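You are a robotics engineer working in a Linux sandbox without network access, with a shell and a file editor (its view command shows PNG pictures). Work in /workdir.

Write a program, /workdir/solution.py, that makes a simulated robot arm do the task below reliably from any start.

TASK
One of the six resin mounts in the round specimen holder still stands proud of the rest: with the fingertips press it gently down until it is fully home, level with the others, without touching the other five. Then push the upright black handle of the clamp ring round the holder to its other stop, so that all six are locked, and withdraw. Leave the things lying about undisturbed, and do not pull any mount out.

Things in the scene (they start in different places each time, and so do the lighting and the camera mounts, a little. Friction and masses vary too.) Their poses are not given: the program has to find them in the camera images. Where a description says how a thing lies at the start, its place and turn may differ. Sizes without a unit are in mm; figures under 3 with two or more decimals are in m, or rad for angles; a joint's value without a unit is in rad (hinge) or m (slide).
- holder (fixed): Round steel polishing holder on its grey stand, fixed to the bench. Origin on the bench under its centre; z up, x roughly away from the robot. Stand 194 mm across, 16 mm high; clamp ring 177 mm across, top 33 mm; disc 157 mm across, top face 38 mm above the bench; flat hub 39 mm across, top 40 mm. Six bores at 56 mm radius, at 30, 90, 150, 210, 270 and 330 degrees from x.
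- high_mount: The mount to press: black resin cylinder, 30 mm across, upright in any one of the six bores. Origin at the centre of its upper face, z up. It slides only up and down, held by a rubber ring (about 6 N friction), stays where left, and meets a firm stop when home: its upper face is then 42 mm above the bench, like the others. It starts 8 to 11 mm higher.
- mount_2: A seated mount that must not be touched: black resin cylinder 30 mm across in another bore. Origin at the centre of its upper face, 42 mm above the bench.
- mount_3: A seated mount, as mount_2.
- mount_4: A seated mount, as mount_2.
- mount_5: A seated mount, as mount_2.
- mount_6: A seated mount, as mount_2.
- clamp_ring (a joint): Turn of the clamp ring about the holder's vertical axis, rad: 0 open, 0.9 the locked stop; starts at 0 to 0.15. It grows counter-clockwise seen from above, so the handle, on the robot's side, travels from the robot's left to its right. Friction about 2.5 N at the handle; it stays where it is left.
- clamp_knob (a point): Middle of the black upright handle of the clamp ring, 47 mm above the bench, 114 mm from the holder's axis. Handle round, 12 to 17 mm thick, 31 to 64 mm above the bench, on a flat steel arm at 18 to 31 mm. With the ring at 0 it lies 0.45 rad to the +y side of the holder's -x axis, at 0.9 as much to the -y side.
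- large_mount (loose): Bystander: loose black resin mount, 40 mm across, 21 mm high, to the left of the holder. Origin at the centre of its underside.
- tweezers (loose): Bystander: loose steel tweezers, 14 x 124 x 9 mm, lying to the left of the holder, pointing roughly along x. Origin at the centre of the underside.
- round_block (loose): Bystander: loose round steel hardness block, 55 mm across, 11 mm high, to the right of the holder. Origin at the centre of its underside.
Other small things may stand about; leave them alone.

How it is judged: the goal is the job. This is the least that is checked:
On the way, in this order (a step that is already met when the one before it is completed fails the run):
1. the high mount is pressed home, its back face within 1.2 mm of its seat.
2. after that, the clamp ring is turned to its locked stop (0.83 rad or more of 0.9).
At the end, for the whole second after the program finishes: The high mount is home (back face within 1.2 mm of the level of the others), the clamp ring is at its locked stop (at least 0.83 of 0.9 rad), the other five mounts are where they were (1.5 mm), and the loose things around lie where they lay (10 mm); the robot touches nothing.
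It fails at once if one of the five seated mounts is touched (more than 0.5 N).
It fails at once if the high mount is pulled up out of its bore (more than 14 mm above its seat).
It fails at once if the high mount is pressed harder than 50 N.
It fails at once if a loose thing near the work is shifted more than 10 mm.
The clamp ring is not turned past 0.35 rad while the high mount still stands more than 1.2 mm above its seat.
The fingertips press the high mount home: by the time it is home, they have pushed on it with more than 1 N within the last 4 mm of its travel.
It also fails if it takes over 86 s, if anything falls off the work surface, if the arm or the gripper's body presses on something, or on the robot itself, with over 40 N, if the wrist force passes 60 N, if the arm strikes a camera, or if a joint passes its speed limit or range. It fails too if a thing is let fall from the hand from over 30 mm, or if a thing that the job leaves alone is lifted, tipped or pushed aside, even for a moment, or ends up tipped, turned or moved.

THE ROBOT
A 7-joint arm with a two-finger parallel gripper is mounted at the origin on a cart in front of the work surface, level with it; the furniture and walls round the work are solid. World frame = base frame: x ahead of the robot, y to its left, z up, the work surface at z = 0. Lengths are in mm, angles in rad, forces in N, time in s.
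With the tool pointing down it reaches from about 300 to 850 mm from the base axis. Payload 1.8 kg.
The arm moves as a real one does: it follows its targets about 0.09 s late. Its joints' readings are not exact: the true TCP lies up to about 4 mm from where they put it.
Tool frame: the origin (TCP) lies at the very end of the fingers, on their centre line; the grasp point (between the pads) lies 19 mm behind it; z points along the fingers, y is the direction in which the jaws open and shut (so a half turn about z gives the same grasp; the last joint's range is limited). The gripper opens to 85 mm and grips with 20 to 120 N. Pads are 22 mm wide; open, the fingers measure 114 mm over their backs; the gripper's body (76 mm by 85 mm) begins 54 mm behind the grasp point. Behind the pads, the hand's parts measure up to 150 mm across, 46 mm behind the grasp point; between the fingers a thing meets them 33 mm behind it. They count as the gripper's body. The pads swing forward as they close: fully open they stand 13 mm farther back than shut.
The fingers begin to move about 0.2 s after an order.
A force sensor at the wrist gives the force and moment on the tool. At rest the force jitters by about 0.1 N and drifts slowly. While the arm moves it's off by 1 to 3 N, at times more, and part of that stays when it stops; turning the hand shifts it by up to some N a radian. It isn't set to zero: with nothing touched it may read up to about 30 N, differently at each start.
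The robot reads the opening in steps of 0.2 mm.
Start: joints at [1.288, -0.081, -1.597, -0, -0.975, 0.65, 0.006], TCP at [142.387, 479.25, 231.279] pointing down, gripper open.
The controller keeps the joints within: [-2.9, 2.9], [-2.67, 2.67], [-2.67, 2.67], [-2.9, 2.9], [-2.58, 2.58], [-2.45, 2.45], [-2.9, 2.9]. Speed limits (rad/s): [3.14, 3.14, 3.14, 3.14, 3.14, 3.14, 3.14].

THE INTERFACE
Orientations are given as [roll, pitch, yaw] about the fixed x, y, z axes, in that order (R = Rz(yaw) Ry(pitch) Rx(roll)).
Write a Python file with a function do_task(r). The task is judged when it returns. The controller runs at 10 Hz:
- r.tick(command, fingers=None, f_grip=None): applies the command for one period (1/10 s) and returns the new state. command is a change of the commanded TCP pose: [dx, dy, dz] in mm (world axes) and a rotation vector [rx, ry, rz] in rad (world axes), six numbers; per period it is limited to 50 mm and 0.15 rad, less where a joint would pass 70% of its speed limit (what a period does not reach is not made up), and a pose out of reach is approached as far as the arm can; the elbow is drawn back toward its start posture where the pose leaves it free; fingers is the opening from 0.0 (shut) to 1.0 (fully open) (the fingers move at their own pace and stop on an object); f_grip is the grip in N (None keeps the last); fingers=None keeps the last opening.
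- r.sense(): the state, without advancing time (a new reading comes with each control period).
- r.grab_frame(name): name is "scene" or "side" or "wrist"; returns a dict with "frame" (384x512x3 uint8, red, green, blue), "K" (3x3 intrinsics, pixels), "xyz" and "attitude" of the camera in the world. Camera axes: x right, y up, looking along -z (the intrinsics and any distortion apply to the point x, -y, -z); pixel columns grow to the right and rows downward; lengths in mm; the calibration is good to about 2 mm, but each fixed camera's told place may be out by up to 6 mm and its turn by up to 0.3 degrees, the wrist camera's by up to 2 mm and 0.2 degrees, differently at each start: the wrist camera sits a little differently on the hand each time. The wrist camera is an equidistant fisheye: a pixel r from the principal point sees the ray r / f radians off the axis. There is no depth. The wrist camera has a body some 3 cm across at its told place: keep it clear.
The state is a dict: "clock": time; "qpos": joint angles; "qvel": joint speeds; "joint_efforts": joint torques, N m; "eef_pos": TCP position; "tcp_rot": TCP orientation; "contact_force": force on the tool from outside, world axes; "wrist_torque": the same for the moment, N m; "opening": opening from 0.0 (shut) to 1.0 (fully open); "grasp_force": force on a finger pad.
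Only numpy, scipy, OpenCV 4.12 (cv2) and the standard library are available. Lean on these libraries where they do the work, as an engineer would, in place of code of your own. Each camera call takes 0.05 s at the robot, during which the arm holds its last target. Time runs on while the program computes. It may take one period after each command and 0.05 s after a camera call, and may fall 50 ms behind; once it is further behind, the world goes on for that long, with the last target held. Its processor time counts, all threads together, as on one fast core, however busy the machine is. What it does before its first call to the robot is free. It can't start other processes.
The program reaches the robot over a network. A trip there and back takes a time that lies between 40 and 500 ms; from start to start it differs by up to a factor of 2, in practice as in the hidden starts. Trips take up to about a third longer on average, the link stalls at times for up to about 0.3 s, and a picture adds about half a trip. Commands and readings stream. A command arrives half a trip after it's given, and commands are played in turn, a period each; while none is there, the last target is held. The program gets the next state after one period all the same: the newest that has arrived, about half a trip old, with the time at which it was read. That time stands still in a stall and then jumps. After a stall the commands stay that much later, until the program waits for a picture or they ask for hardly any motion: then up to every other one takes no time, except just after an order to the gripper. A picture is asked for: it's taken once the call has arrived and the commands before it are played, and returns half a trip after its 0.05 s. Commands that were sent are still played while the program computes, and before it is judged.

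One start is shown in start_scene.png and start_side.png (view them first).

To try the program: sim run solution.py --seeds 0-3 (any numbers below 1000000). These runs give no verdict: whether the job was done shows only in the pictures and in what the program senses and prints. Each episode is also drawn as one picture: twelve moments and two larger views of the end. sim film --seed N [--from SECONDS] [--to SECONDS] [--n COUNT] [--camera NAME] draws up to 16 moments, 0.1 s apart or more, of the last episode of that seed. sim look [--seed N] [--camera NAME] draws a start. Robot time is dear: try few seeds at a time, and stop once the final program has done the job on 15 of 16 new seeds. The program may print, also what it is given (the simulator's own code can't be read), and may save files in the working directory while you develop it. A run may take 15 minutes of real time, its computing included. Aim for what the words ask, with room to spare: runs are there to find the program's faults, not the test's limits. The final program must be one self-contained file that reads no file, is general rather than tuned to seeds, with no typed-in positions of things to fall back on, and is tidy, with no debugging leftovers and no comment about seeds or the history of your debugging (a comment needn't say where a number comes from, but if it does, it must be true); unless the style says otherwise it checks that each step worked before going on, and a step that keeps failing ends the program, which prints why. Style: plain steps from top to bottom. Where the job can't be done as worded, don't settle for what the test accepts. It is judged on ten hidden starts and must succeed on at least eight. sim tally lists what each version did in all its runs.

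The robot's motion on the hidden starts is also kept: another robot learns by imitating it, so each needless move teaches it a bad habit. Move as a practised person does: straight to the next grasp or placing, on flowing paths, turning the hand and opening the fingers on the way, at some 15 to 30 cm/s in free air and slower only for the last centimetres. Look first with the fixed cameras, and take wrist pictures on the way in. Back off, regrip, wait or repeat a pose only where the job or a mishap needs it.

View /workdir/start_scene.png

View /workdir/start_side.png

```bash
cd /workdir; ls -la; sim --help; sim run --help; sim look --help; sim film --help; python3 -c "import cv2,scipy,matplotlib;print(1)"; nproc
```

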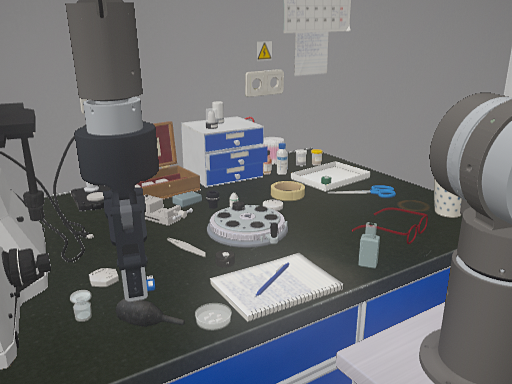

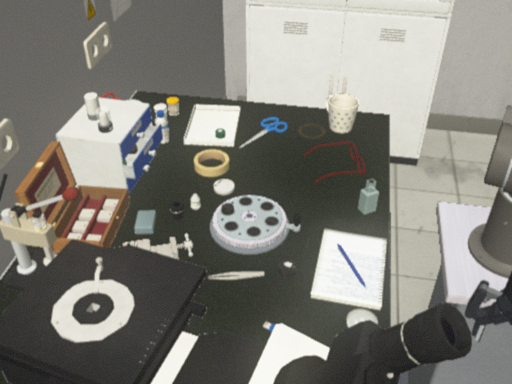

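```text
total 592
drwxr-xr-x  3 agent agent   4096 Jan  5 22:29 .
drwxr-xr-x 23 root  root    4096 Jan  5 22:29 ..
drwxr-xr-x  2 agent agent   4096 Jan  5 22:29 pics
-rw-r--r--  1 agent agent 270059 Jan  1  1970 start_scene.png
-rw-r--r--  1 agent agent 322268 Jan  1  1970 start_side.png
usage: sim [-h] {run,look,film,tally} ...

positional arguments:
  {run,look,film,tally}

options:
  -h, --help            show this help message and exit
usage: sim run [-h] [--seeds SEEDS] [--film] program

positional arguments:
  program

options:
  -h, --help     show this help message and exit
  --seeds SEEDS
  --film
usage: sim look [-h] [--seed SEED] [--camera CAMERA]

options:
  -h, --help       show this help message and exit
  --seed SEED
  --camera CAMERA
usage: sim film [-h] [--seed SEED] [--from START] [--to STOP] [--n N]
                [--camera CAMERA]

options:
  -h, --help       show this help message and exit
  --seed SEED
  --from START
  --to STOP
  --n N
  --camera CAMERA
4
Traceback (most recent call last):
  File "<string>", line 1, in <module>
    import cv2,scipy,matplotlib;print(1)
    ^^^^^^^^^^^^^^^^^^^^^^^^^^^
ModuleNotFoundError: No module named 'matplotlib'
```

```bash
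cd /workdir; mkdir -p d; cat > grab.py <<'E'
import numpy as np, pickle, time
def do_task(r):
    s=r.sense(); print(s)
    o={'s':s}
    for n in ['scene','side','wrist']:
        f=r.grab_frame(n); o[n]=f
        print(n,{k:v for k,v in f.items() if k!='frame'}, r.sense()['clock'])
    pickle.dump(o,open('d/start_%d.pkl'%int(abs(o['side']['xyz'][0])*1000),'wb'))
E
sim run grab.py --seeds 0-3; ls d pics; sim look --seed 0 --camera wrist
```

```text
seed 0: ran (3.24 s)
  peaks (forces smoothed over 0.04 s; joint_speed as a share of its limit): {'wrist_N': 0.88, 'joint_speed': 0.01}
  printed:
    {'clock': 0.0, 'qpos': array([ 1.28816510e+00, -7.57702357e-02, -1.60903519e+00,  1.28378225e-03,
           -9.77245673e-01,  6.50386014e-01,  6.20389552e-03]), 'qvel': array([-0.00180642,  0.01948444, -0.03359117,  0.004686  , -0.01066784,
            0.00906955,  0.00037115]), 'joint_efforts': array([ -0.047831  , -33.73138837,  36.97642202,  -1.70590373,
             2.17338081,   0.04027544,   0.04571289]), 'eef_pos': array([140.12005581, 473.39794799, 222.18010213]), 'tcp_rot': array([-3.14042933,  0.01931153,  1.28203299]), 'contact_force': array([  4.96583096,   9.3307404 , -15.6153648 ]), 'wrist_torque': array([ 0.2447278 , -0.30331022, -0.10510187]), 'grasp_force': 0.0, 'opening': 0.9988992974238876}
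    scene {'K': array([[510.9509734 ,   0.        , 258.44322903],
           [  0.        , 510.9509734 , 198.79288778],
           [  0.        ,   0.        ,   1.        ]]), 'xyz': array([-341.39294748,  629.07123111,  485.95874782]), 'attitude': array([ 1.19919485,  0.0265483 , -2.18670935])} 0.45
    side {'K': array([[558.72925207,   0.        , 254.44315746],
           [  0.        , 558.72925207, 196.80457872],
           [  0.        ,   0.        ,   1.        ]]), 'xyz': array([ 414.08527407, 1016.70916985,  911.26749829]), 'attitude': array([ 0.87768097,  0.01020294, -2.99083306])} 1.0833
    wrist {'K': array([[304.69776494,   0.        , 258.08743132],
           [  0.        , 304.69776494, 188.33777102],
           [  0.        ,   0.        ,   1.        ]]), 'xyz': array([176.17032365, 535.64064891, 363.54333021]), 'attitude': array([-0.29276527,  0.00097959, -0.28821312])} 1.75
seed 1: ran (2.82 s)
  peaks (forces smoothed over 0.04 s; joint_speed as a share of its limit): {'wrist_N': 0.88, 'joint_speed': 0.01}
  printed:
    {'clock': 0.0, 'qpos': array([ 1.28816743e+00, -7.57680994e-02, -1.60903844e+00,  1.28146197e-03,
           -9.77245014e-01,  6.50392180e-01,  6.19928809e-03]), 'qvel': array([-0.00166352,  0.01984735, -0.03172678,  0.00553138, -0.01054518,
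            0.00832779,  0.00065111]), 'joint_efforts': array([ -0.04115805, -33.68173533,  37.00029206,  -1.64679732,
             2.21761113,   0.05934569,   0.04493545]), 'eef_pos': array([140.1190037 , 473.39480816, 222.17749045]), 'tcp_rot': array([-3.14043163,  0.01932241,  1.2820398 ]), 'contact_force': array([ 1.33049309, -9.0475515 , -4.03074177]), 'wrist_torque': array([-0.10213016,  0.02254637, -0.09933262]), 'grasp_force': 0.0, 'opening': 0.9988992974238876}
    scene {'K': array([[510.9509734 ,   0.        , 258.44322903],
           [  0.        , 510.9509734 , 198.79288778],
           [  0.        ,   0.        ,   1.        ]]), 'xyz': array([-325.22184442,  647.45606874,  488.62789141]), 'attitude': array([ 1.19823769,  0.00538649, -2.15421295])} 0.35
    side {'K': array([[558.72925207,   0.        , 254.44315746],
           [  0.        , 558.72925207, 196.80457872],
           [  0.        ,   0.        ,   1.        ]]), 'xyz': array([ 431.66757851, 1021.70077265,  934.47006211]), 'attitude': array([ 0.86355989,  0.00592565, -3.00865912])} 0.825
    wrist {'K': array([[304.69776494,   0.        , 258.08743132],
           [  0.        , 304.69776494, 188.33777102],
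           [  0.        ,   0.        ,   1.        ]]), 'xyz': array([176.1618359 , 535.60732731, 363.45875846]), 'attitude': array([-0.29295121,  0.00098841, -0.28821933])} 1.3667
seed 2: ran (3.1 s)
  peaks (forces smoothed over 0.04 s; joint_speed as a share of its limit): {'wrist_N': 0.88, 'joint_speed': 0.01}
  printed:
    {'clock': 0.0, 'qpos': array([ 1.28817057e+00, -7.57680196e-02, -1.60903694e+00,  1.28356488e-03,
           -9.77247550e-01,  6.50394050e-01,  6.20084157e-03]), 'qvel': array([-0.00022005,  0.02023724, -0.03219624,  0.00397359, -0.01066581,
            0.00782918,  0.00034904]), 'joint_efforts': array([-4.87267602e-02, -3.37273112e+01,  3.69260816e+01, -1.70644533e+00,
            2.18698380e+00,  4.36453180e-02, -7.99474572e-03]), 'eef_pos': array([140.11632757, 473.39444909, 222.17802209]), 'tcp_rot': array([-3.14042958,  0.01932541,  1.28204151]), 'contact_force': array([ -0.37319189,  -3.3224754 , -13.44121098]), 'wrist_torque': array([ 0.10496415,  0.19225947, -0.05164137]), 'grasp_force': 0.0, 'opening': 0.9988992974238876}
    scene {'K': array([[510.9509734 ,   0.        , 258.44322903],
           [  0.        , 510.9509734 , 198.79288778],
           [  0.        ,   0.        ,   1.        ]]), 'xyz': array([-346.05790379,  628.7712614 ,  494.5509127 ]), 'attitude': array([ 1.19289598e+00, -1.21276168e-03, -2.16375195e+00])} 0.3917
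    side {'K': array([[558.72925207,   0.        , 254.44315746],
           [  0.        , 558.72925207, 196.80457872],
           [  0.        ,   0.        ,   1.        ]]), 'xyz': array([ 436.7466501 , 1016.64812079,  929.55713598]), 'attitude': array([ 0.85870905,  0.02008137, -2.99256098])} 0.9917
    wrist {'K': array([[304.69776494,   0.        , 258.08743132],
           [  0.        , 304.69776494, 188.33777102],
           [  0.        ,   0.        ,   1.        ]]), 'xyz': array([176.1623059 , 535.60019667, 363.43728407]), 'attitude': array([-0.29299675,  0.00099113, -0.28821915])} 1.6167
seed 3: ran (3.38 s)
  peaks (forces smoothed over 0.04 s; joint_speed as a share of its limit): {'wrist_N': 0.88, 'joint_speed': 0.01}
  printed:
    {'clock': 0.0, 'qpos': array([ 1.28816831e+00, -7.57684390e-02, -1.60903927e+00,  1.28329997e-03,
           -9.77241877e-01,  6.50390952e-01,  6.20157661e-03]), 'qvel': array([-0.00073014,  0.02043011, -0.03297471,  0.00420111, -0.01113925,
            0.00699145,  0.00022161]), 'joint_efforts': array([ 1.68403702e-03, -3.37061076e+01,  3.69520050e+01, -1.75179112e+00,
            2.18569291e+00,  7.24651993e-02,  5.52982602e-02]), 'eef_pos': array([140.11822261, 473.39655544, 222.17741115]), 'tcp_rot': array([-3.14042982,  0.01931854,  1.28203849]), 'contact_force': array([4.4504602 , 0.09158596, 0.62945705]), 'wrist_torque': array([ 0.00348247, -0.06304564, -0.03505801]), 'grasp_force': 0.0, 'opening': 0.9988992974238876}
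    scene {'K': array([[510.9509734 ,   0.        , 258.44322903],
           [  0.        , 510.9509734 , 198.79288778],
           [  0.        ,   0.        ,   1.        ]]), 'xyz': array([-336.50492232,  640.44739403,  498.81491758]), 'attitude': array([ 1.20141906, -0.02279995, -2.14575951])} 0.475
    side {'K': array([[558.72925207,   0.        , 254.44315746],
           [  0.        , 558.72925207, 196.80457872],
           [  0.        ,   0.        ,   1.        ]]), 'xyz': array([ 413.69926197, 1014.19139183,  926.25364276]), 'attitude': array([ 0.85545287, -0.02082024, -2.94751146])} 1.175
    wrist {'K': array([[304.69776494,   0.        , 258.08743132],
           [  0.        , 304.69776494, 188.33777102],
           [  0.        ,   0.        ,   1.        ]]), 'xyz': array([176.15778044, 535.59006044, 363.40835645]), 'attitude': array([-0.29305681,  0.00099314, -0.28822211])} 1.8667
4 run
d:
start_413699.pkl
start_414085.pkl
start_431667.pkl
start_436746.pkl

pics:
picture: /workdir/pics/look_1.png
```

```bash
cd /workdir; cat > v.py <<'E'
import pickle,glob,cv2,numpy as np
rows=[]
for f in sorted(glob.glob('d/start_*.pkl')):
    o=pickle.load(open(f,'rb'))
    a=o['scene']['frame'][165:285,170:350]; b=o['side']['frame'][165:285,160:340]
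    rows.append(cv2.resize(np.hstack([a,b]),None,fx=4,fy=4,interpolation=cv2.INTER_CUBIC))
cv2.imwrite('pics/a.png',np.vstack(rows)[...,::-1])
E
python3 v.py
```

View /workdir/pics/a.png

View /workdir/pics/look_1.png

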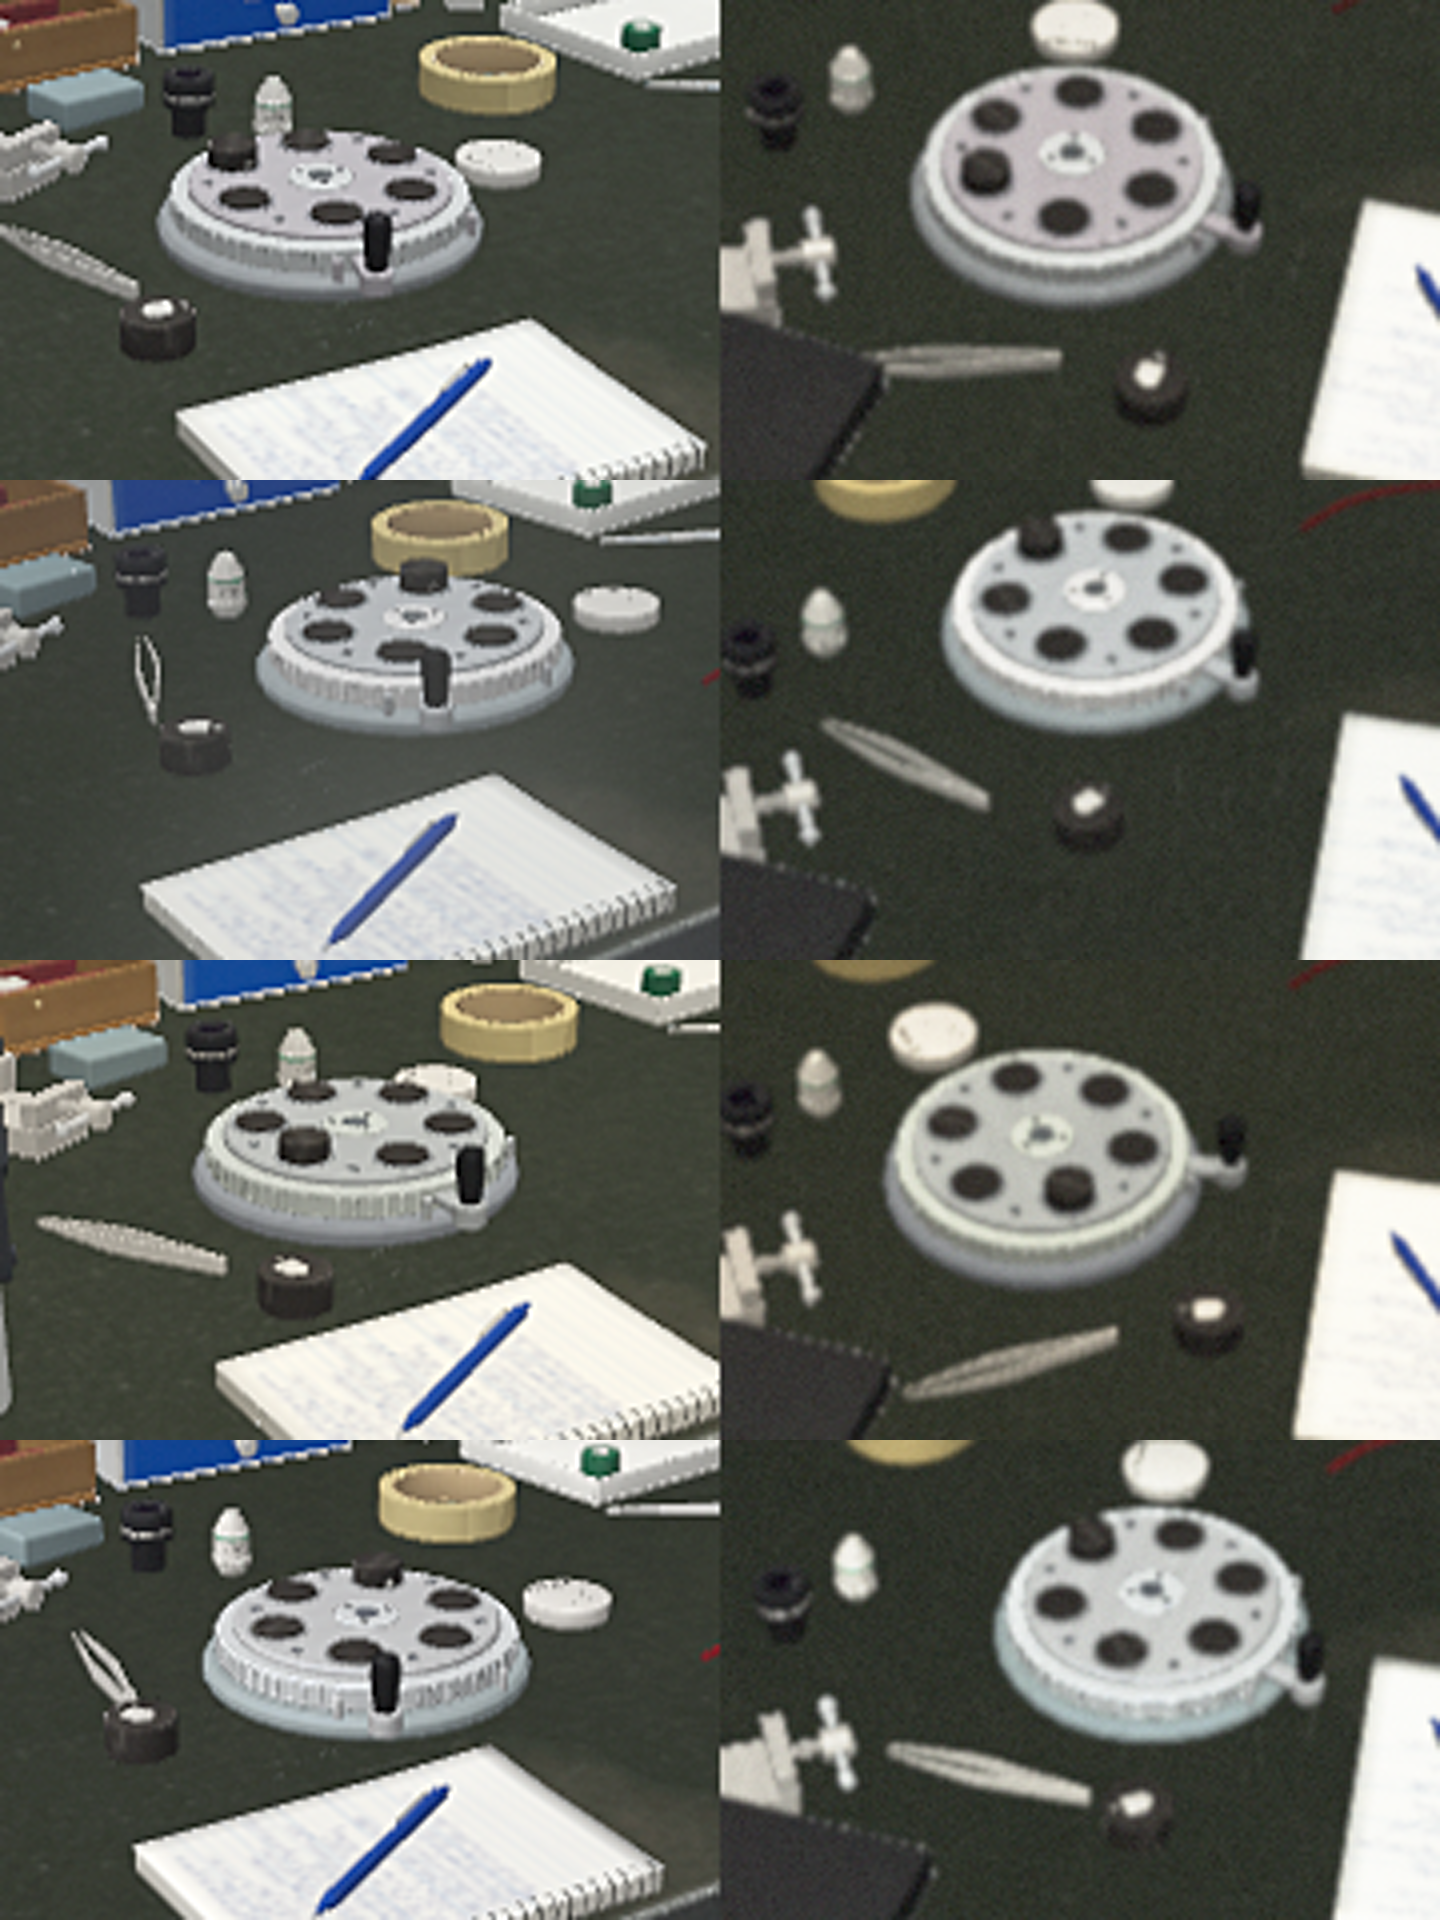

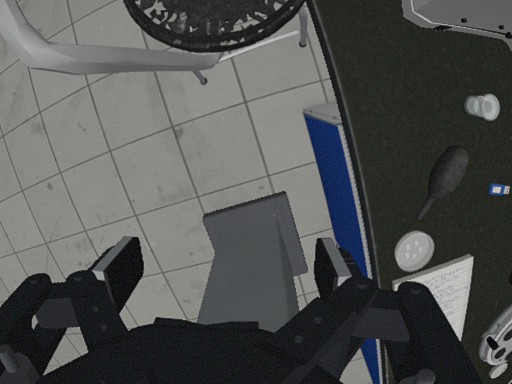

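```bash
cd /workdir; cat > per.py <<'E'
import cv2, numpy as np
from scipy.spatial.transform import Rotation
from scipy.optimize import least_squares
from scipy.ndimage import map_coordinates
BORE_ANGLES=np.radians(30+60*np.arange(6))
class View:
    def __init__(s,shot,fisheye):
        s.grey=cv2.cvtColor(shot['frame'],cv2.COLOR_RGB2GRAY).astype(np.float32)
        s.K=shot['K']; s.xyz=np.array(shot['xyz']); s.R=Rotation.from_euler('xyz',shot['attitude']).as_matrix(); s.fisheye=fisheye
    def project(s,p):
        c=(p-s.xyz)@s.R*[1,-1,-1]
        if s.fisheye:
            rho=np.hypot(c[...,0],c[...,1])+1e-9
            k=np.arctan2(rho,c[...,2])/rho
        else: k=1/c[...,2]
        return c[...,:2]*k[...,None]*[s.K[0,0],s.K[1,1]]+s.K[:2,2]
    def plan(s,xs,ys,z):
        X,Y=np.meshgrid(xs,ys)
        uv=s.project(np.stack([X,Y,np.full_like(X,z)],-1)).astype(np.float32)
        return cv2.remap(s.grey,uv,None,cv2.INTER_LINEAR)
def coarse(v):
    st=3.
    xs=np.arange(200,950,st); ys=np.arange(-450,450,st)
    im=v.plan(xs,ys,41.)
    g=np.arange(-26,27)*st; X,Y=np.meshgrid(g,g)
    mask=(np.hypot(X,Y)<=78).astype(np.float32)
    res=[]
    for yaw in np.radians(np.arange(-30,30,6)):
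        t=np.ones_like(X,np.float32)
        for a in BORE_ANGLES+yaw: t[np.hypot(X-56*np.cos(a),Y-56*np.sin(a))<16]=0
        m=np.nan_to_num(cv2.matchTemplate(im,t,cv2.TM_CCOEFF_NORMED,mask=mask),nan=0,posinf=0,neginf=0)
        _,sc,_,(i,j)=cv2.minMaxLoc(m)
        m[max(0,j-30):j+30,max(0,i-30):i+30]=0
        res.append((sc,xs[i+26],ys[j+26],yaw,m.max()))
    return max(res)
if __name__=='__main__':
    import glob,pickle,time
    np.set_printoptions(precision=2,suppress=True)
    ims=[]
    for f in sorted(glob.glob('d/start_*.pkl')):
        o=pickle.load(open(f,'rb'))
        for n in ['side','scene']:
            v=View(o[n],False);t=time.process_time();c=coarse(v);print(f,n,np.array(c),time.process_time()-t)
    v=View(o['side'],False); cv2.imwrite('pics/a.png',v.plan(np.arange(0,1000.,1.5),np.arange(700,-600.,-1.5),0))
    s=o['s'];R=Rotation.from_euler('xyz',s['tcp_rot']).as_matrix();w=View(o['wrist'],True);print((w.xyz-s['eef_pos'])@R,R.T@w.R)
E
python3 per.py
```

View /workdir/pics/a.png

```text
d/start_413699.pkl side [  0.87 605.    36.     0.1    0.36] 0.07093965800000002
d/start_413699.pkl scene [  0.77 608.    42.     0.1    0.41] 0.0683662060000001
d/start_414085.pkl side [  0.87 587.   -36.    -0.21   0.33] 0.06881920600000013
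d/start_414085.pkl scene [  0.77 575.   -48.    -0.21   0.32] 0.06875778700000001
d/start_431667.pkl side [  0.88 605.    33.     0.42   0.36] 0.06846772599999995
d/start_431667.pkl scene [  0.77 599.    42.     0.42   0.33] 0.07070810699999996
d/start_436746.pkl side [  0.87 572.    18.    -0.21   0.32] 0.072557808
d/start_436746.pkl scene [  0.76 551.    15.    -0.21   0.33] 0.06971043700000012
[  67.15   16.67 -142.6 ] [[ 0.    0.96  0.27]
 [ 1.   -0.   -0.  ]
 [-0.    0.27 -0.96]]
[ WARN:0@0.849] global loadsave.cpp:1063 imwrite_ Unsupported depth image for selected encoder is fallbacked to CV_8U.
```

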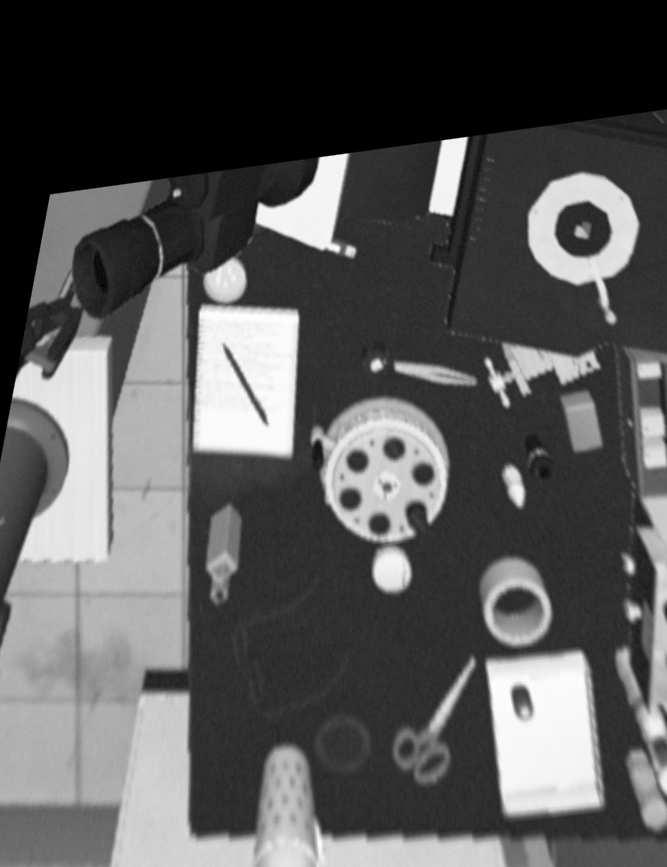

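```bash
cd /workdir; sed '/^if __name__/,$d' per.py > ex1.py; cat >> ex1.py <<'E'
import pickle
def do_task(r):
    np.set_printoptions(precision=2,suppress=True,linewidth=200)
    s0=r.sense()
    o={n:r.grab_frame(n) for n in ['side','scene']}
    c=coarse(View(o['side'],False)); print(c)
    s=r.tick([0]*6); print(s0['eef_pos'],s['eef_pos'],s['tcp_rot'],s['clock'])
    st=dict(p=s['eef_pos'].copy(),R=Rotation.from_euler('xyz',s['tcp_rot']))
    def go(p,yaw,n,hold):
        p0=st['p'];R1=Rotation.from_euler('xyz',[np.pi,0,yaw]);w=(R1*st['R'].inv()).as_rotvec()
        u=np.linspace(0,1,n+1);u=np.r_[3*u*u-2*u**3,np.ones(hold)]
        for a,d in zip(u[1:],np.diff(u)):
            s=r.tick(np.r_[(p-p0)*d,w*d],fingers=0.,f_grip=40)
            print('%.2f'%s['clock'],p0+(p-p0)*a,s['eef_pos'],s['tcp_rot'],s['contact_force'],round(s['opening'],3))
        st['p']=p;st['R']=R1
    go(np.array([c[1]-70,c[2]+40,150]),0.2,25,10)
    o['wrist']=r.grab_frame('wrist');o['s']=r.sense()
    go(np.array([c[1]-100,c[2]+40,90]),-0.2,8,10)
    o['wrist2']=r.grab_frame('wrist');o['scene2']=r.grab_frame('scene');o['side2']=r.grab_frame('side');o['s2']=r.sense()
    pickle.dump(o,open('d/ex_%d.pkl'%int(abs(o['side']['xyz'][0])*1000),'wb'))
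E
sim run ex1.py --seeds 4-5; cat > v.py <<'E'
import pickle,glob,cv2,numpy as np
rows=[]
for f in sorted(glob.glob('d/ex_*.pkl')):
    o=pickle.load(open(f,'rb'))
    rows.append(np.vstack([o['wrist']['frame'],o['wrist2']['frame'],cv2.resize(o['scene2']['frame'][130:274,170:362],(512,384),interpolation=cv2.INTER_CUBIC)]))
cv2.imwrite('pics/a.png',cv2.resize(np.hstack(rows)[...,::-1],None,fx=1.6,fy=1.6))
E
python3 v.py
```

View /workdir/pics/a.png

```text
seed 4: ran (10.19 s)
  peaks (forces smoothed over 0.04 s; joint_speed as a share of its limit): {'wrist_N': 2.32, 'joint_speed': 0.26}
  printed:
    (0.8509505987167358, np.float64(608.0), np.float64(15.0), np.float64(-0.20943951023931956), np.float32(0.32462072))
    [140.12 473.4  222.18] [140.05 473.29 222.01] [-3.14  0.02  1.28] 1.0583
    1.12 [141.91 471.33 221.67] [140.08 473.38 222.13] [-3.14  0.02  1.28] [-10.62  -0.62  -3.42] 0.999
    1.24 [147.28 465.68 220.7 ] [140.05 473.27 221.99] [-3.14  0.02  1.28] [-10.35  -0.78  -3.34] 0.999
    1.34 [155.86 456.66 219.14] [140.05 473.3  222.03] [-3.14  0.02  1.28] [-10.52  -0.75  -3.27] 0.999
    1.43 [167.35 444.59 217.07] [140.05 473.27 221.99] [-3.14  0.02  1.28] [-10.37  -0.67  -3.09] 0.999
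    1.56 [181.44 429.78 214.52] [140.41 473.09 222.17] [-3.14  0.02  1.28] [-11.52  -0.78  -4.04] 0.999
    1.65 [197.81 412.57 211.55] [145.27 472.75 225.48] [-3.14  0.01  1.27] [-11.1   -1.09  -3.5 ] 0.947
    1.74 [216.18 393.27 208.23] [152.58 467.65 227.67] [-3.14  0.    1.25] [-11.03  -0.72  -3.62] 0.802
    1.85 [236.22 372.2  204.61] [162.89 456.49 226.55] [-3.14  0.    1.22] [-11.07   0.14  -3.49] 0.619
    1.95 [257.64 349.69 200.73] [176.43 442.82 224.67] [-3.14 -0.    1.19] [-11.52  -0.5   -2.64] 0.438
    2.05 [280.13 326.05 196.66] [191.76 426.8  222.12] [-3.14 -0.    1.15] [-11.22  -0.19  -3.03] 0.253
    2.15 [303.38 301.61 192.45] [209.25 408.54 219.15] [ 3.14 -0.    1.1 ] [-11.72   0.7   -3.21] 0.07
    2.26 [327.09 276.68 188.16] [230.25 386.64 215.54] [ 3.14 -0.    1.04] [-11.07  -1.18  -4.13] 0.0
    2.33 [350.96 251.6  183.84] [243.94 372.2  213.14] [ 3.14 -0.01  1.  ] [-11.97  -0.15  -3.12] 0.0
    2.45 [374.67 226.68 179.55] [271.36 343.62 208.34] [ 3.14 -0.01  0.93] [-10.83  -0.56  -2.76] 0.0
    2.55 [397.92 202.24 175.35] [290.33 323.42 204.8 ] [ 3.14 -0.01  0.88] [-13.74   1.04  -3.53] 0.0
    2.63 [420.41 178.6  171.28] [310.14 302.59 201.56] [ 3.14 -0.01  0.82] [-11.19  -1.1   -2.3 ] 0.0
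    2.75 [441.83 156.08 167.4 ] [335.72 271.88 197.11] [ 3.14 -0.01  0.75] [-11.92  -1.53  -3.29] 0.0
    2.86 [461.87 135.02 163.77] [361.99 245.35 193.4 ] [ 3.14 -0.01  0.68] [-10.38  -0.83  -3.69] 0.0
    2.95 [480.24 115.72 160.45] [380.31 220.87 185.97] [ 3.14 -0.    0.62] [-11.83   0.7   -3.52] 0.0
    3.06 [496.61  98.5  157.49] [404.86 194.8  180.96] [ 3.14 -0.    0.55] [-10.5   -0.44  -4.25] 0.0
    3.16 [510.7   83.7  154.94] [427.33 171.97 177.05] [ 3.14 -0.01  0.49] [-10.84  -0.52  -3.01] 0.0
    3.26 [522.18  71.62 152.86] [448.87 150.38 173.11] [ 3.14 -0.01  0.43] [-9.93 -0.58 -3.85] 0.0
    3.36 [530.77  62.6  151.31] [467.99 129.98 169.45] [ 3.14 -0.01  0.38] [-10.41  -0.47  -2.97] 0.0
    3.45 [536.14  56.95 150.34] [482.59 114.12 166.36] [ 3.14 -0.01  0.34] [-10.27  -0.58  -3.51] 0.0
    3.56 [538.  55. 150.] [499.55  96.38 163.49] [ 3.14 -0.01  0.3 ] [-10.1   -0.75  -3.11] 0.0
    3.64 [538.  55. 150.] [510.51  84.78 161.21] [ 3.14 -0.01  0.27] [-10.74   0.67  -4.71] 0.0
    3.72 [538.  55. 150.] [519.49  75.92 159.88] [ 3.14 -0.01  0.24] [-10.12  -0.36  -2.88] 0.0
    3.86 [538.  55. 150.] [533.54  64.49 159.08] [ 3.14 -0.02  0.21] [-10.66  -0.86  -3.82] 0.0
    3.93 [538.  55. 150.] [537.47  61.64 158.72] [ 3.14 -0.02  0.2 ] [-10.33  -0.51  -3.37] 0.0
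    3.97 [538.  55. 150.] [538.35  60.94 158.6 ] [ 3.14 -0.02  0.2 ] [-10.9   -0.8   -3.79] 0.0
    3.97 [538.  55. 150.] [538.35  60.94 158.6 ] [ 3.14 -0.02  0.2 ] [-10.9   -0.8   -3.79] 0.0
    4.23 [538.  55. 150.] [539.88  60.88 159.22] [ 3.14 -0.02  0.2 ] [-10.94  -0.42  -3.48] 0.0
    4.34 [538.  55. 150.] [540.11  60.93 159.42] [ 3.14 -0.02  0.2 ] [-10.86  -0.5   -3.57] 0.0
    4.46 [538.  55. 150.] [540.23  61.03 159.54] [ 3.14 -0.02  0.2 ] [-11.04  -0.18  -3.58] 0.0
    4.56 [538.  55. 150.] [540.31  61.   159.6 ] [ 3.14 -0.02  0.2 ] [-11.06  -0.1   -3.61] 0.0
    5.28 [536.71  55.   147.42] [540.21  61.19 159.2 ] [ 3.14 -0.02  0.2 ] [-10.98  -0.09  -3.47] 0.0
    5.38 [533.31  55.   140.62] [540.22  61.19 159.21] [ 3.14 -0.02  0.2 ] [-10.99   0.    -3.48] 0.0
    5.46 [528.51  55.   131.02] [540.2   61.19 159.2 ] [ 3.14 -0.02  0.2 ] [-10.88  -0.04  -3.49] 0.0
    5.53 [523.  55. 120.] [540.22  61.18 159.21] [ 3.14 -0.02  0.2 ] [-10.86  -0.1   -3.48] 0.0
    5.67 [517.49  55.   108.98] [540.37  61.2  159.19] [ 3.14 -0.02  0.19] [-11.34  -0.23  -3.11] 0.0
    5.75 [512.69  55.    99.38] [541.69  61.27 157.64] [ 3.14 -0.03  0.16] [-9.99  0.21 -1.91] 0.0
    5.86 [509.29  55.    92.58] [535.81  60.63 146.8 ] [-3.14 -0.02  0.1 ] [-11.15  -0.64  -3.69] 0.0
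    5.97 [508.  55.  90.] [530.21  60.05 135.45] [-3.14 -0.02  0.03] [-10.3   -0.54  -3.92] 0.0
    6.08 [508.  55.  90.] [523.98  60.44 123.4 ] [-3.14 -0.02 -0.05] [-10.82   0.21  -3.49] 0.0
    6.17 [508.  55.  90.] [518.56  60.23 113.  ] [-3.14 -0.02 -0.12] [-10.65   0.54  -4.28] 0.0
    6.26 [508.  55.  90.] [514.81  60.26 105.98] [-3.14 -0.02 -0.16] [-11.29   0.08  -3.54] 0.0
    6.35 [508.  55.  90.] [512.06  60.22 100.98] [-3.14 -0.02 -0.19] [-11.82  -0.33  -3.92] 0.0
    6.46 [508.  55.  90.] [511.43  60.06  99.44] [-3.14 -0.02 -0.2 ] [-11.07   0.15  -3.8 ] 0.0
    6.57 [508.  55.  90.] [511.79  60.49 100.06] [-3.14 -0.02 -0.2 ] [-10.76   0.39  -2.98] 0.0
    6.67 [508.  55.  90.] [511.21  60.85  99.9 ] [-3.14 -0.02 -0.2 ] [-10.55  -0.15  -3.42] 0.0
    6.78 [508.  55.  90.] [510.74  61.02  99.6 ] [ 3.14 -0.02 -0.2 ] [-10.54   0.03  -3.55] 0.0
    6.87 [508.  55.  90.] [510.53  61.08  99.48] [ 3.14 -0.02 -0.2 ] [-10.35  -0.08  -3.41] 0.0
    6.97 [508.  55.  90.] [510.4   61.09  99.39] [ 3.14 -0.02 -0.2 ] [-10.28  -0.32  -3.46] 0.0
seed 5: ran (9.18 s)
  peaks (forces smoothed over 0.04 s; joint_speed as a share of its limit): {'wrist_N': 4.54, 'joint_speed': 0.25}
  printed:
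    (0.8812471628189087, np.float64(593.0), np.float64(57.0), np.float64(0.0), np.float32(0.33671984))
    [140.12 473.4  222.18] [140.05 473.32 222.06] [-3.14  0.02  1.28] 0.7667
    0.88 [141.84 471.56 221.72] [140.06 473.33 222.06] [-3.14  0.02  1.28] [  2.2  -11.17  -2.39] 0.999
    0.97 [147.01 466.48 220.75] [140.05 473.28 222.  ] [-3.14  0.02  1.28] [  1.85 -11.33  -2.27] 0.999
    1.07 [155.27 458.36 219.19] [140.07 473.34 222.08] [-3.14  0.02  1.28] [  1.98 -11.44  -2.07] 0.999
    1.18 [166.33 447.5  217.11] [140.63 472.94 222.28] [-3.14  0.02  1.28] [  1.82 -11.23  -2.93] 0.999
    1.27 [179.88 434.18 214.56] [146.26 473.06 226.34] [-3.14  0.01  1.27] [  1.9  -10.29  -2.01] 0.909
    1.36 [195.64 418.7  211.6 ] [153.03 468.49 228.02] [-3.14  0.    1.25] [  2.16 -11.05  -2.5 ] 0.775
    1.48 [213.31 401.33 208.27] [165.18 455.88 226.2 ] [-3.14  0.    1.22] [  2.45 -11.13  -2.37] 0.574
    1.58 [232.6  382.38 204.64] [179.93 441.92 223.95] [-3.14 -0.    1.17] [  2.31 -10.7   -1.95] 0.377
    1.68 [253.21 362.12 200.77] [194.06 428.1  221.44] [-3.14 -0.    1.13] [  2.52 -10.24  -2.42] 0.206
    1.78 [274.85 340.86 196.69] [212.85 409.73 218.07] [ 3.14 -0.    1.08] [  1.26 -11.76  -2.32] 0.014
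    1.88 [297.23 318.87 192.48] [230.3  392.69 214.93] [ 3.14 -0.    1.03] [  1.89 -10.6   -2.56] 0.0
    1.96 [320.05 296.44 188.19] [247.16 376.2  211.87] [ 3.14 -0.01  0.98] [  2.24 -11.27  -1.59] 0.0
    2.07 [343.01 273.88 183.87] [268.42 355.45 207.97] [ 3.14 -0.01  0.92] [  3.08 -10.2   -1.29] 0.0
    2.17 [365.83 251.45 179.57] [292.32 331.94 203.5 ] [ 3.14 -0.01  0.86] [  3.7  -11.22  -2.36] 0.0
    2.27 [388.2  229.46 175.36] [305.24 318.27 200.63] [ 3.14 -0.01  0.82] [-2.17 -7.18 -2.2 ] 0.0
    2.38 [409.84 208.2  171.29] [327.39 294.62 197.25] [ 3.14 -0.01  0.75] [  1.53 -11.16  -2.07] 0.0
    2.48 [430.46 187.94 167.41] [352.41 270.21 194.36] [ 3.14 -0.01  0.68] [  3.49 -12.21  -1.63] 0.0
    2.56 [449.74 168.99 163.78] [368.02 252.75 189.41] [ 3.14 -0.01  0.63] [  3.18 -12.01  -2.54] 0.0
    2.67 [467.41 151.62 160.46] [391.19 225.7  181.44] [ 3.14 -0.    0.56] [  2.68 -11.07  -1.61] 0.0
    2.78 [483.17 136.14 157.49] [414.72 203.46 177.39] [ 3.14 -0.01  0.5 ] [  3.36 -11.03  -1.35] 0.0
    2.88 [496.73 122.82 154.94] [435.15 183.89 173.46] [ 3.14 -0.01  0.44] [  2.72 -11.68  -2.78] 0.0
    2.98 [507.78 111.96 152.86] [454.52 165.81 169.8 ] [ 3.14 -0.01  0.39] [  3.81 -12.2   -1.59] 0.0
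    3.08 [516.04 103.84 151.31] [469.98 150.33 166.72] [ 3.14 -0.01  0.34] [  2.46 -11.05  -2.96] 0.0
    3.18 [521.21  98.76 150.34] [486.15 134.23 163.45] [ 3.14 -0.01  0.3 ] [  3.27 -12.3   -1.71] 0.0
    3.28 [523.  97. 150.] [498.72 121.72 160.95] [ 3.14 -0.01  0.26] [  2.41 -12.    -1.54] 0.0
    3.38 [523.  97. 150.] [510.37 112.38 159.77] [ 3.14 -0.02  0.23] [  3.06 -11.44  -1.83] 0.0
    3.48 [523.  97. 150.] [518.48 106.31 159.24] [ 3.14 -0.02  0.21] [  2.86 -11.58  -2.76] 0.0
    3.58 [523.  97. 150.] [523.21 102.95 158.69] [ 3.14 -0.02  0.2 ] [  3.45 -11.82  -2.24] 0.0
    3.68 [523.  97. 150.] [524.68 102.47 158.82] [ 3.14 -0.02  0.2 ] [  2.96 -11.47  -2.36] 0.0
    3.77 [523.  97. 150.] [524.87 102.92 159.23] [ 3.14 -0.02  0.2 ] [  2.58 -11.51  -2.44] 0.0
    3.88 [523.  97. 150.] [524.95 102.89 159.22] [ 3.14 -0.02  0.2 ] [  2.41 -11.6   -2.27] 0.0
    3.98 [523.  97. 150.] [525.18 102.85 159.38] [ 3.14 -0.02  0.2 ] [  2.5  -11.72  -2.13] 0.0
    4.08 [523.  97. 150.] [525.25 102.97 159.47] [ 3.14 -0.02  0.2 ] [  2.56 -11.45  -2.01] 0.0
    4.17 [523.  97. 150.] [525.31 102.94 159.51] [ 3.14 -0.02  0.2 ] [  2.43 -11.72  -2.03] 0.0
    4.28 [523.  97. 150.] [525.21 102.88 159.21] [ 3.14 -0.02  0.2 ] [  2.52 -11.65  -2.15] 0.0
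    4.85 [521.71  97.   147.42] [525.18 103.16 159.14] [ 3.14 -0.02  0.2 ] [  2.81 -11.5   -2.03] 0.0
    4.96 [518.31  97.   140.62] [525.19 103.15 159.14] [ 3.14 -0.02  0.2 ] [  2.77 -11.52  -2.01] 0.0
    5.06 [513.51  97.   131.02] [525.19 103.14 159.14] [ 3.14 -0.02  0.2 ] [  2.85 -11.09  -1.97] 0.0
    5.16 [508.  97. 120.] [525.73 103.22 158.97] [ 3.14 -0.02  0.18] [  3.2  -11.42  -0.94] 0.0
    5.24 [502.49  97.   108.98] [525.26 103.15 154.15] [-3.14 -0.02  0.14] [  3.56 -11.33  -1.17] 0.0
    5.35 [497.69  97.    99.38] [518.54 101.87 142.43] [-3.14 -0.02  0.08] [  2.87 -10.98  -2.84] 0.0
    5.45 [494.29  97.    92.58] [513.38 102.33 131.78] [-3.14 -0.02  0.  ] [  3.15 -11.18  -3.47] 0.0
    5.55 [493.  97.  90.] [507.41 102.56 120.71] [-3.14 -0.02 -0.07] [  3.51 -11.4   -3.34] 0.0
    5.66 [493.  97.  90.] [502.64 102.46 110.85] [-3.14 -0.02 -0.13] [  2.46 -11.68  -2.86] 0.0
    5.76 [493.  97.  90.] [498.48 102.46 103.33] [-3.14 -0.02 -0.18] [  2.7  -11.47  -2.83] 0.0
    5.85 [493.  97.  90.] [496.67 102.22  99.88] [-3.14 -0.02 -0.2 ] [  3.26 -11.94  -1.94] 0.0
    5.92 [493.  97.  90.] [496.49 102.26  99.45] [-3.14 -0.02 -0.2 ] [  2.8  -11.36  -2.45] 0.0
    6.06 [493.  97.  90.] [496.7  102.75 100.06] [-3.14 -0.02 -0.2 ] [  3.5  -11.3   -2.23] 0.0
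    6.14 [493.  97.  90.] [496.16 102.92  99.83] [-3.14 -0.02 -0.2 ] [  2.99 -11.32  -2.34] 0.0
    6.25 [493.  97.  90.] [495.71 103.04  99.53] [ 3.14 -0.02 -0.2 ] [  2.99 -11.48  -2.5 ] 0.0
    6.36 [493.  97.  90.] [495.51 103.07  99.41] [ 3.14 -0.02 -0.2 ] [  2.94 -11.43  -2.33] 0.0
    6.45 [493.  97.  90.] [495.42 103.06  99.34] [ 3.14 -0.02 -0.2 ] [  2.96 -11.36  -2.49] 0.0
    6.55 [493.  97.  90.] [495.35 103.03  99.29] [ 3.14 -0.02 -0.2 ] [  2.97 -11.33  -2.28] 0.0
seed 4 drawn, picture: /workdir/pics/film_6_4.png
seed 5 drawn, picture: /workdir/pics/film_6_5.png
2 run
```

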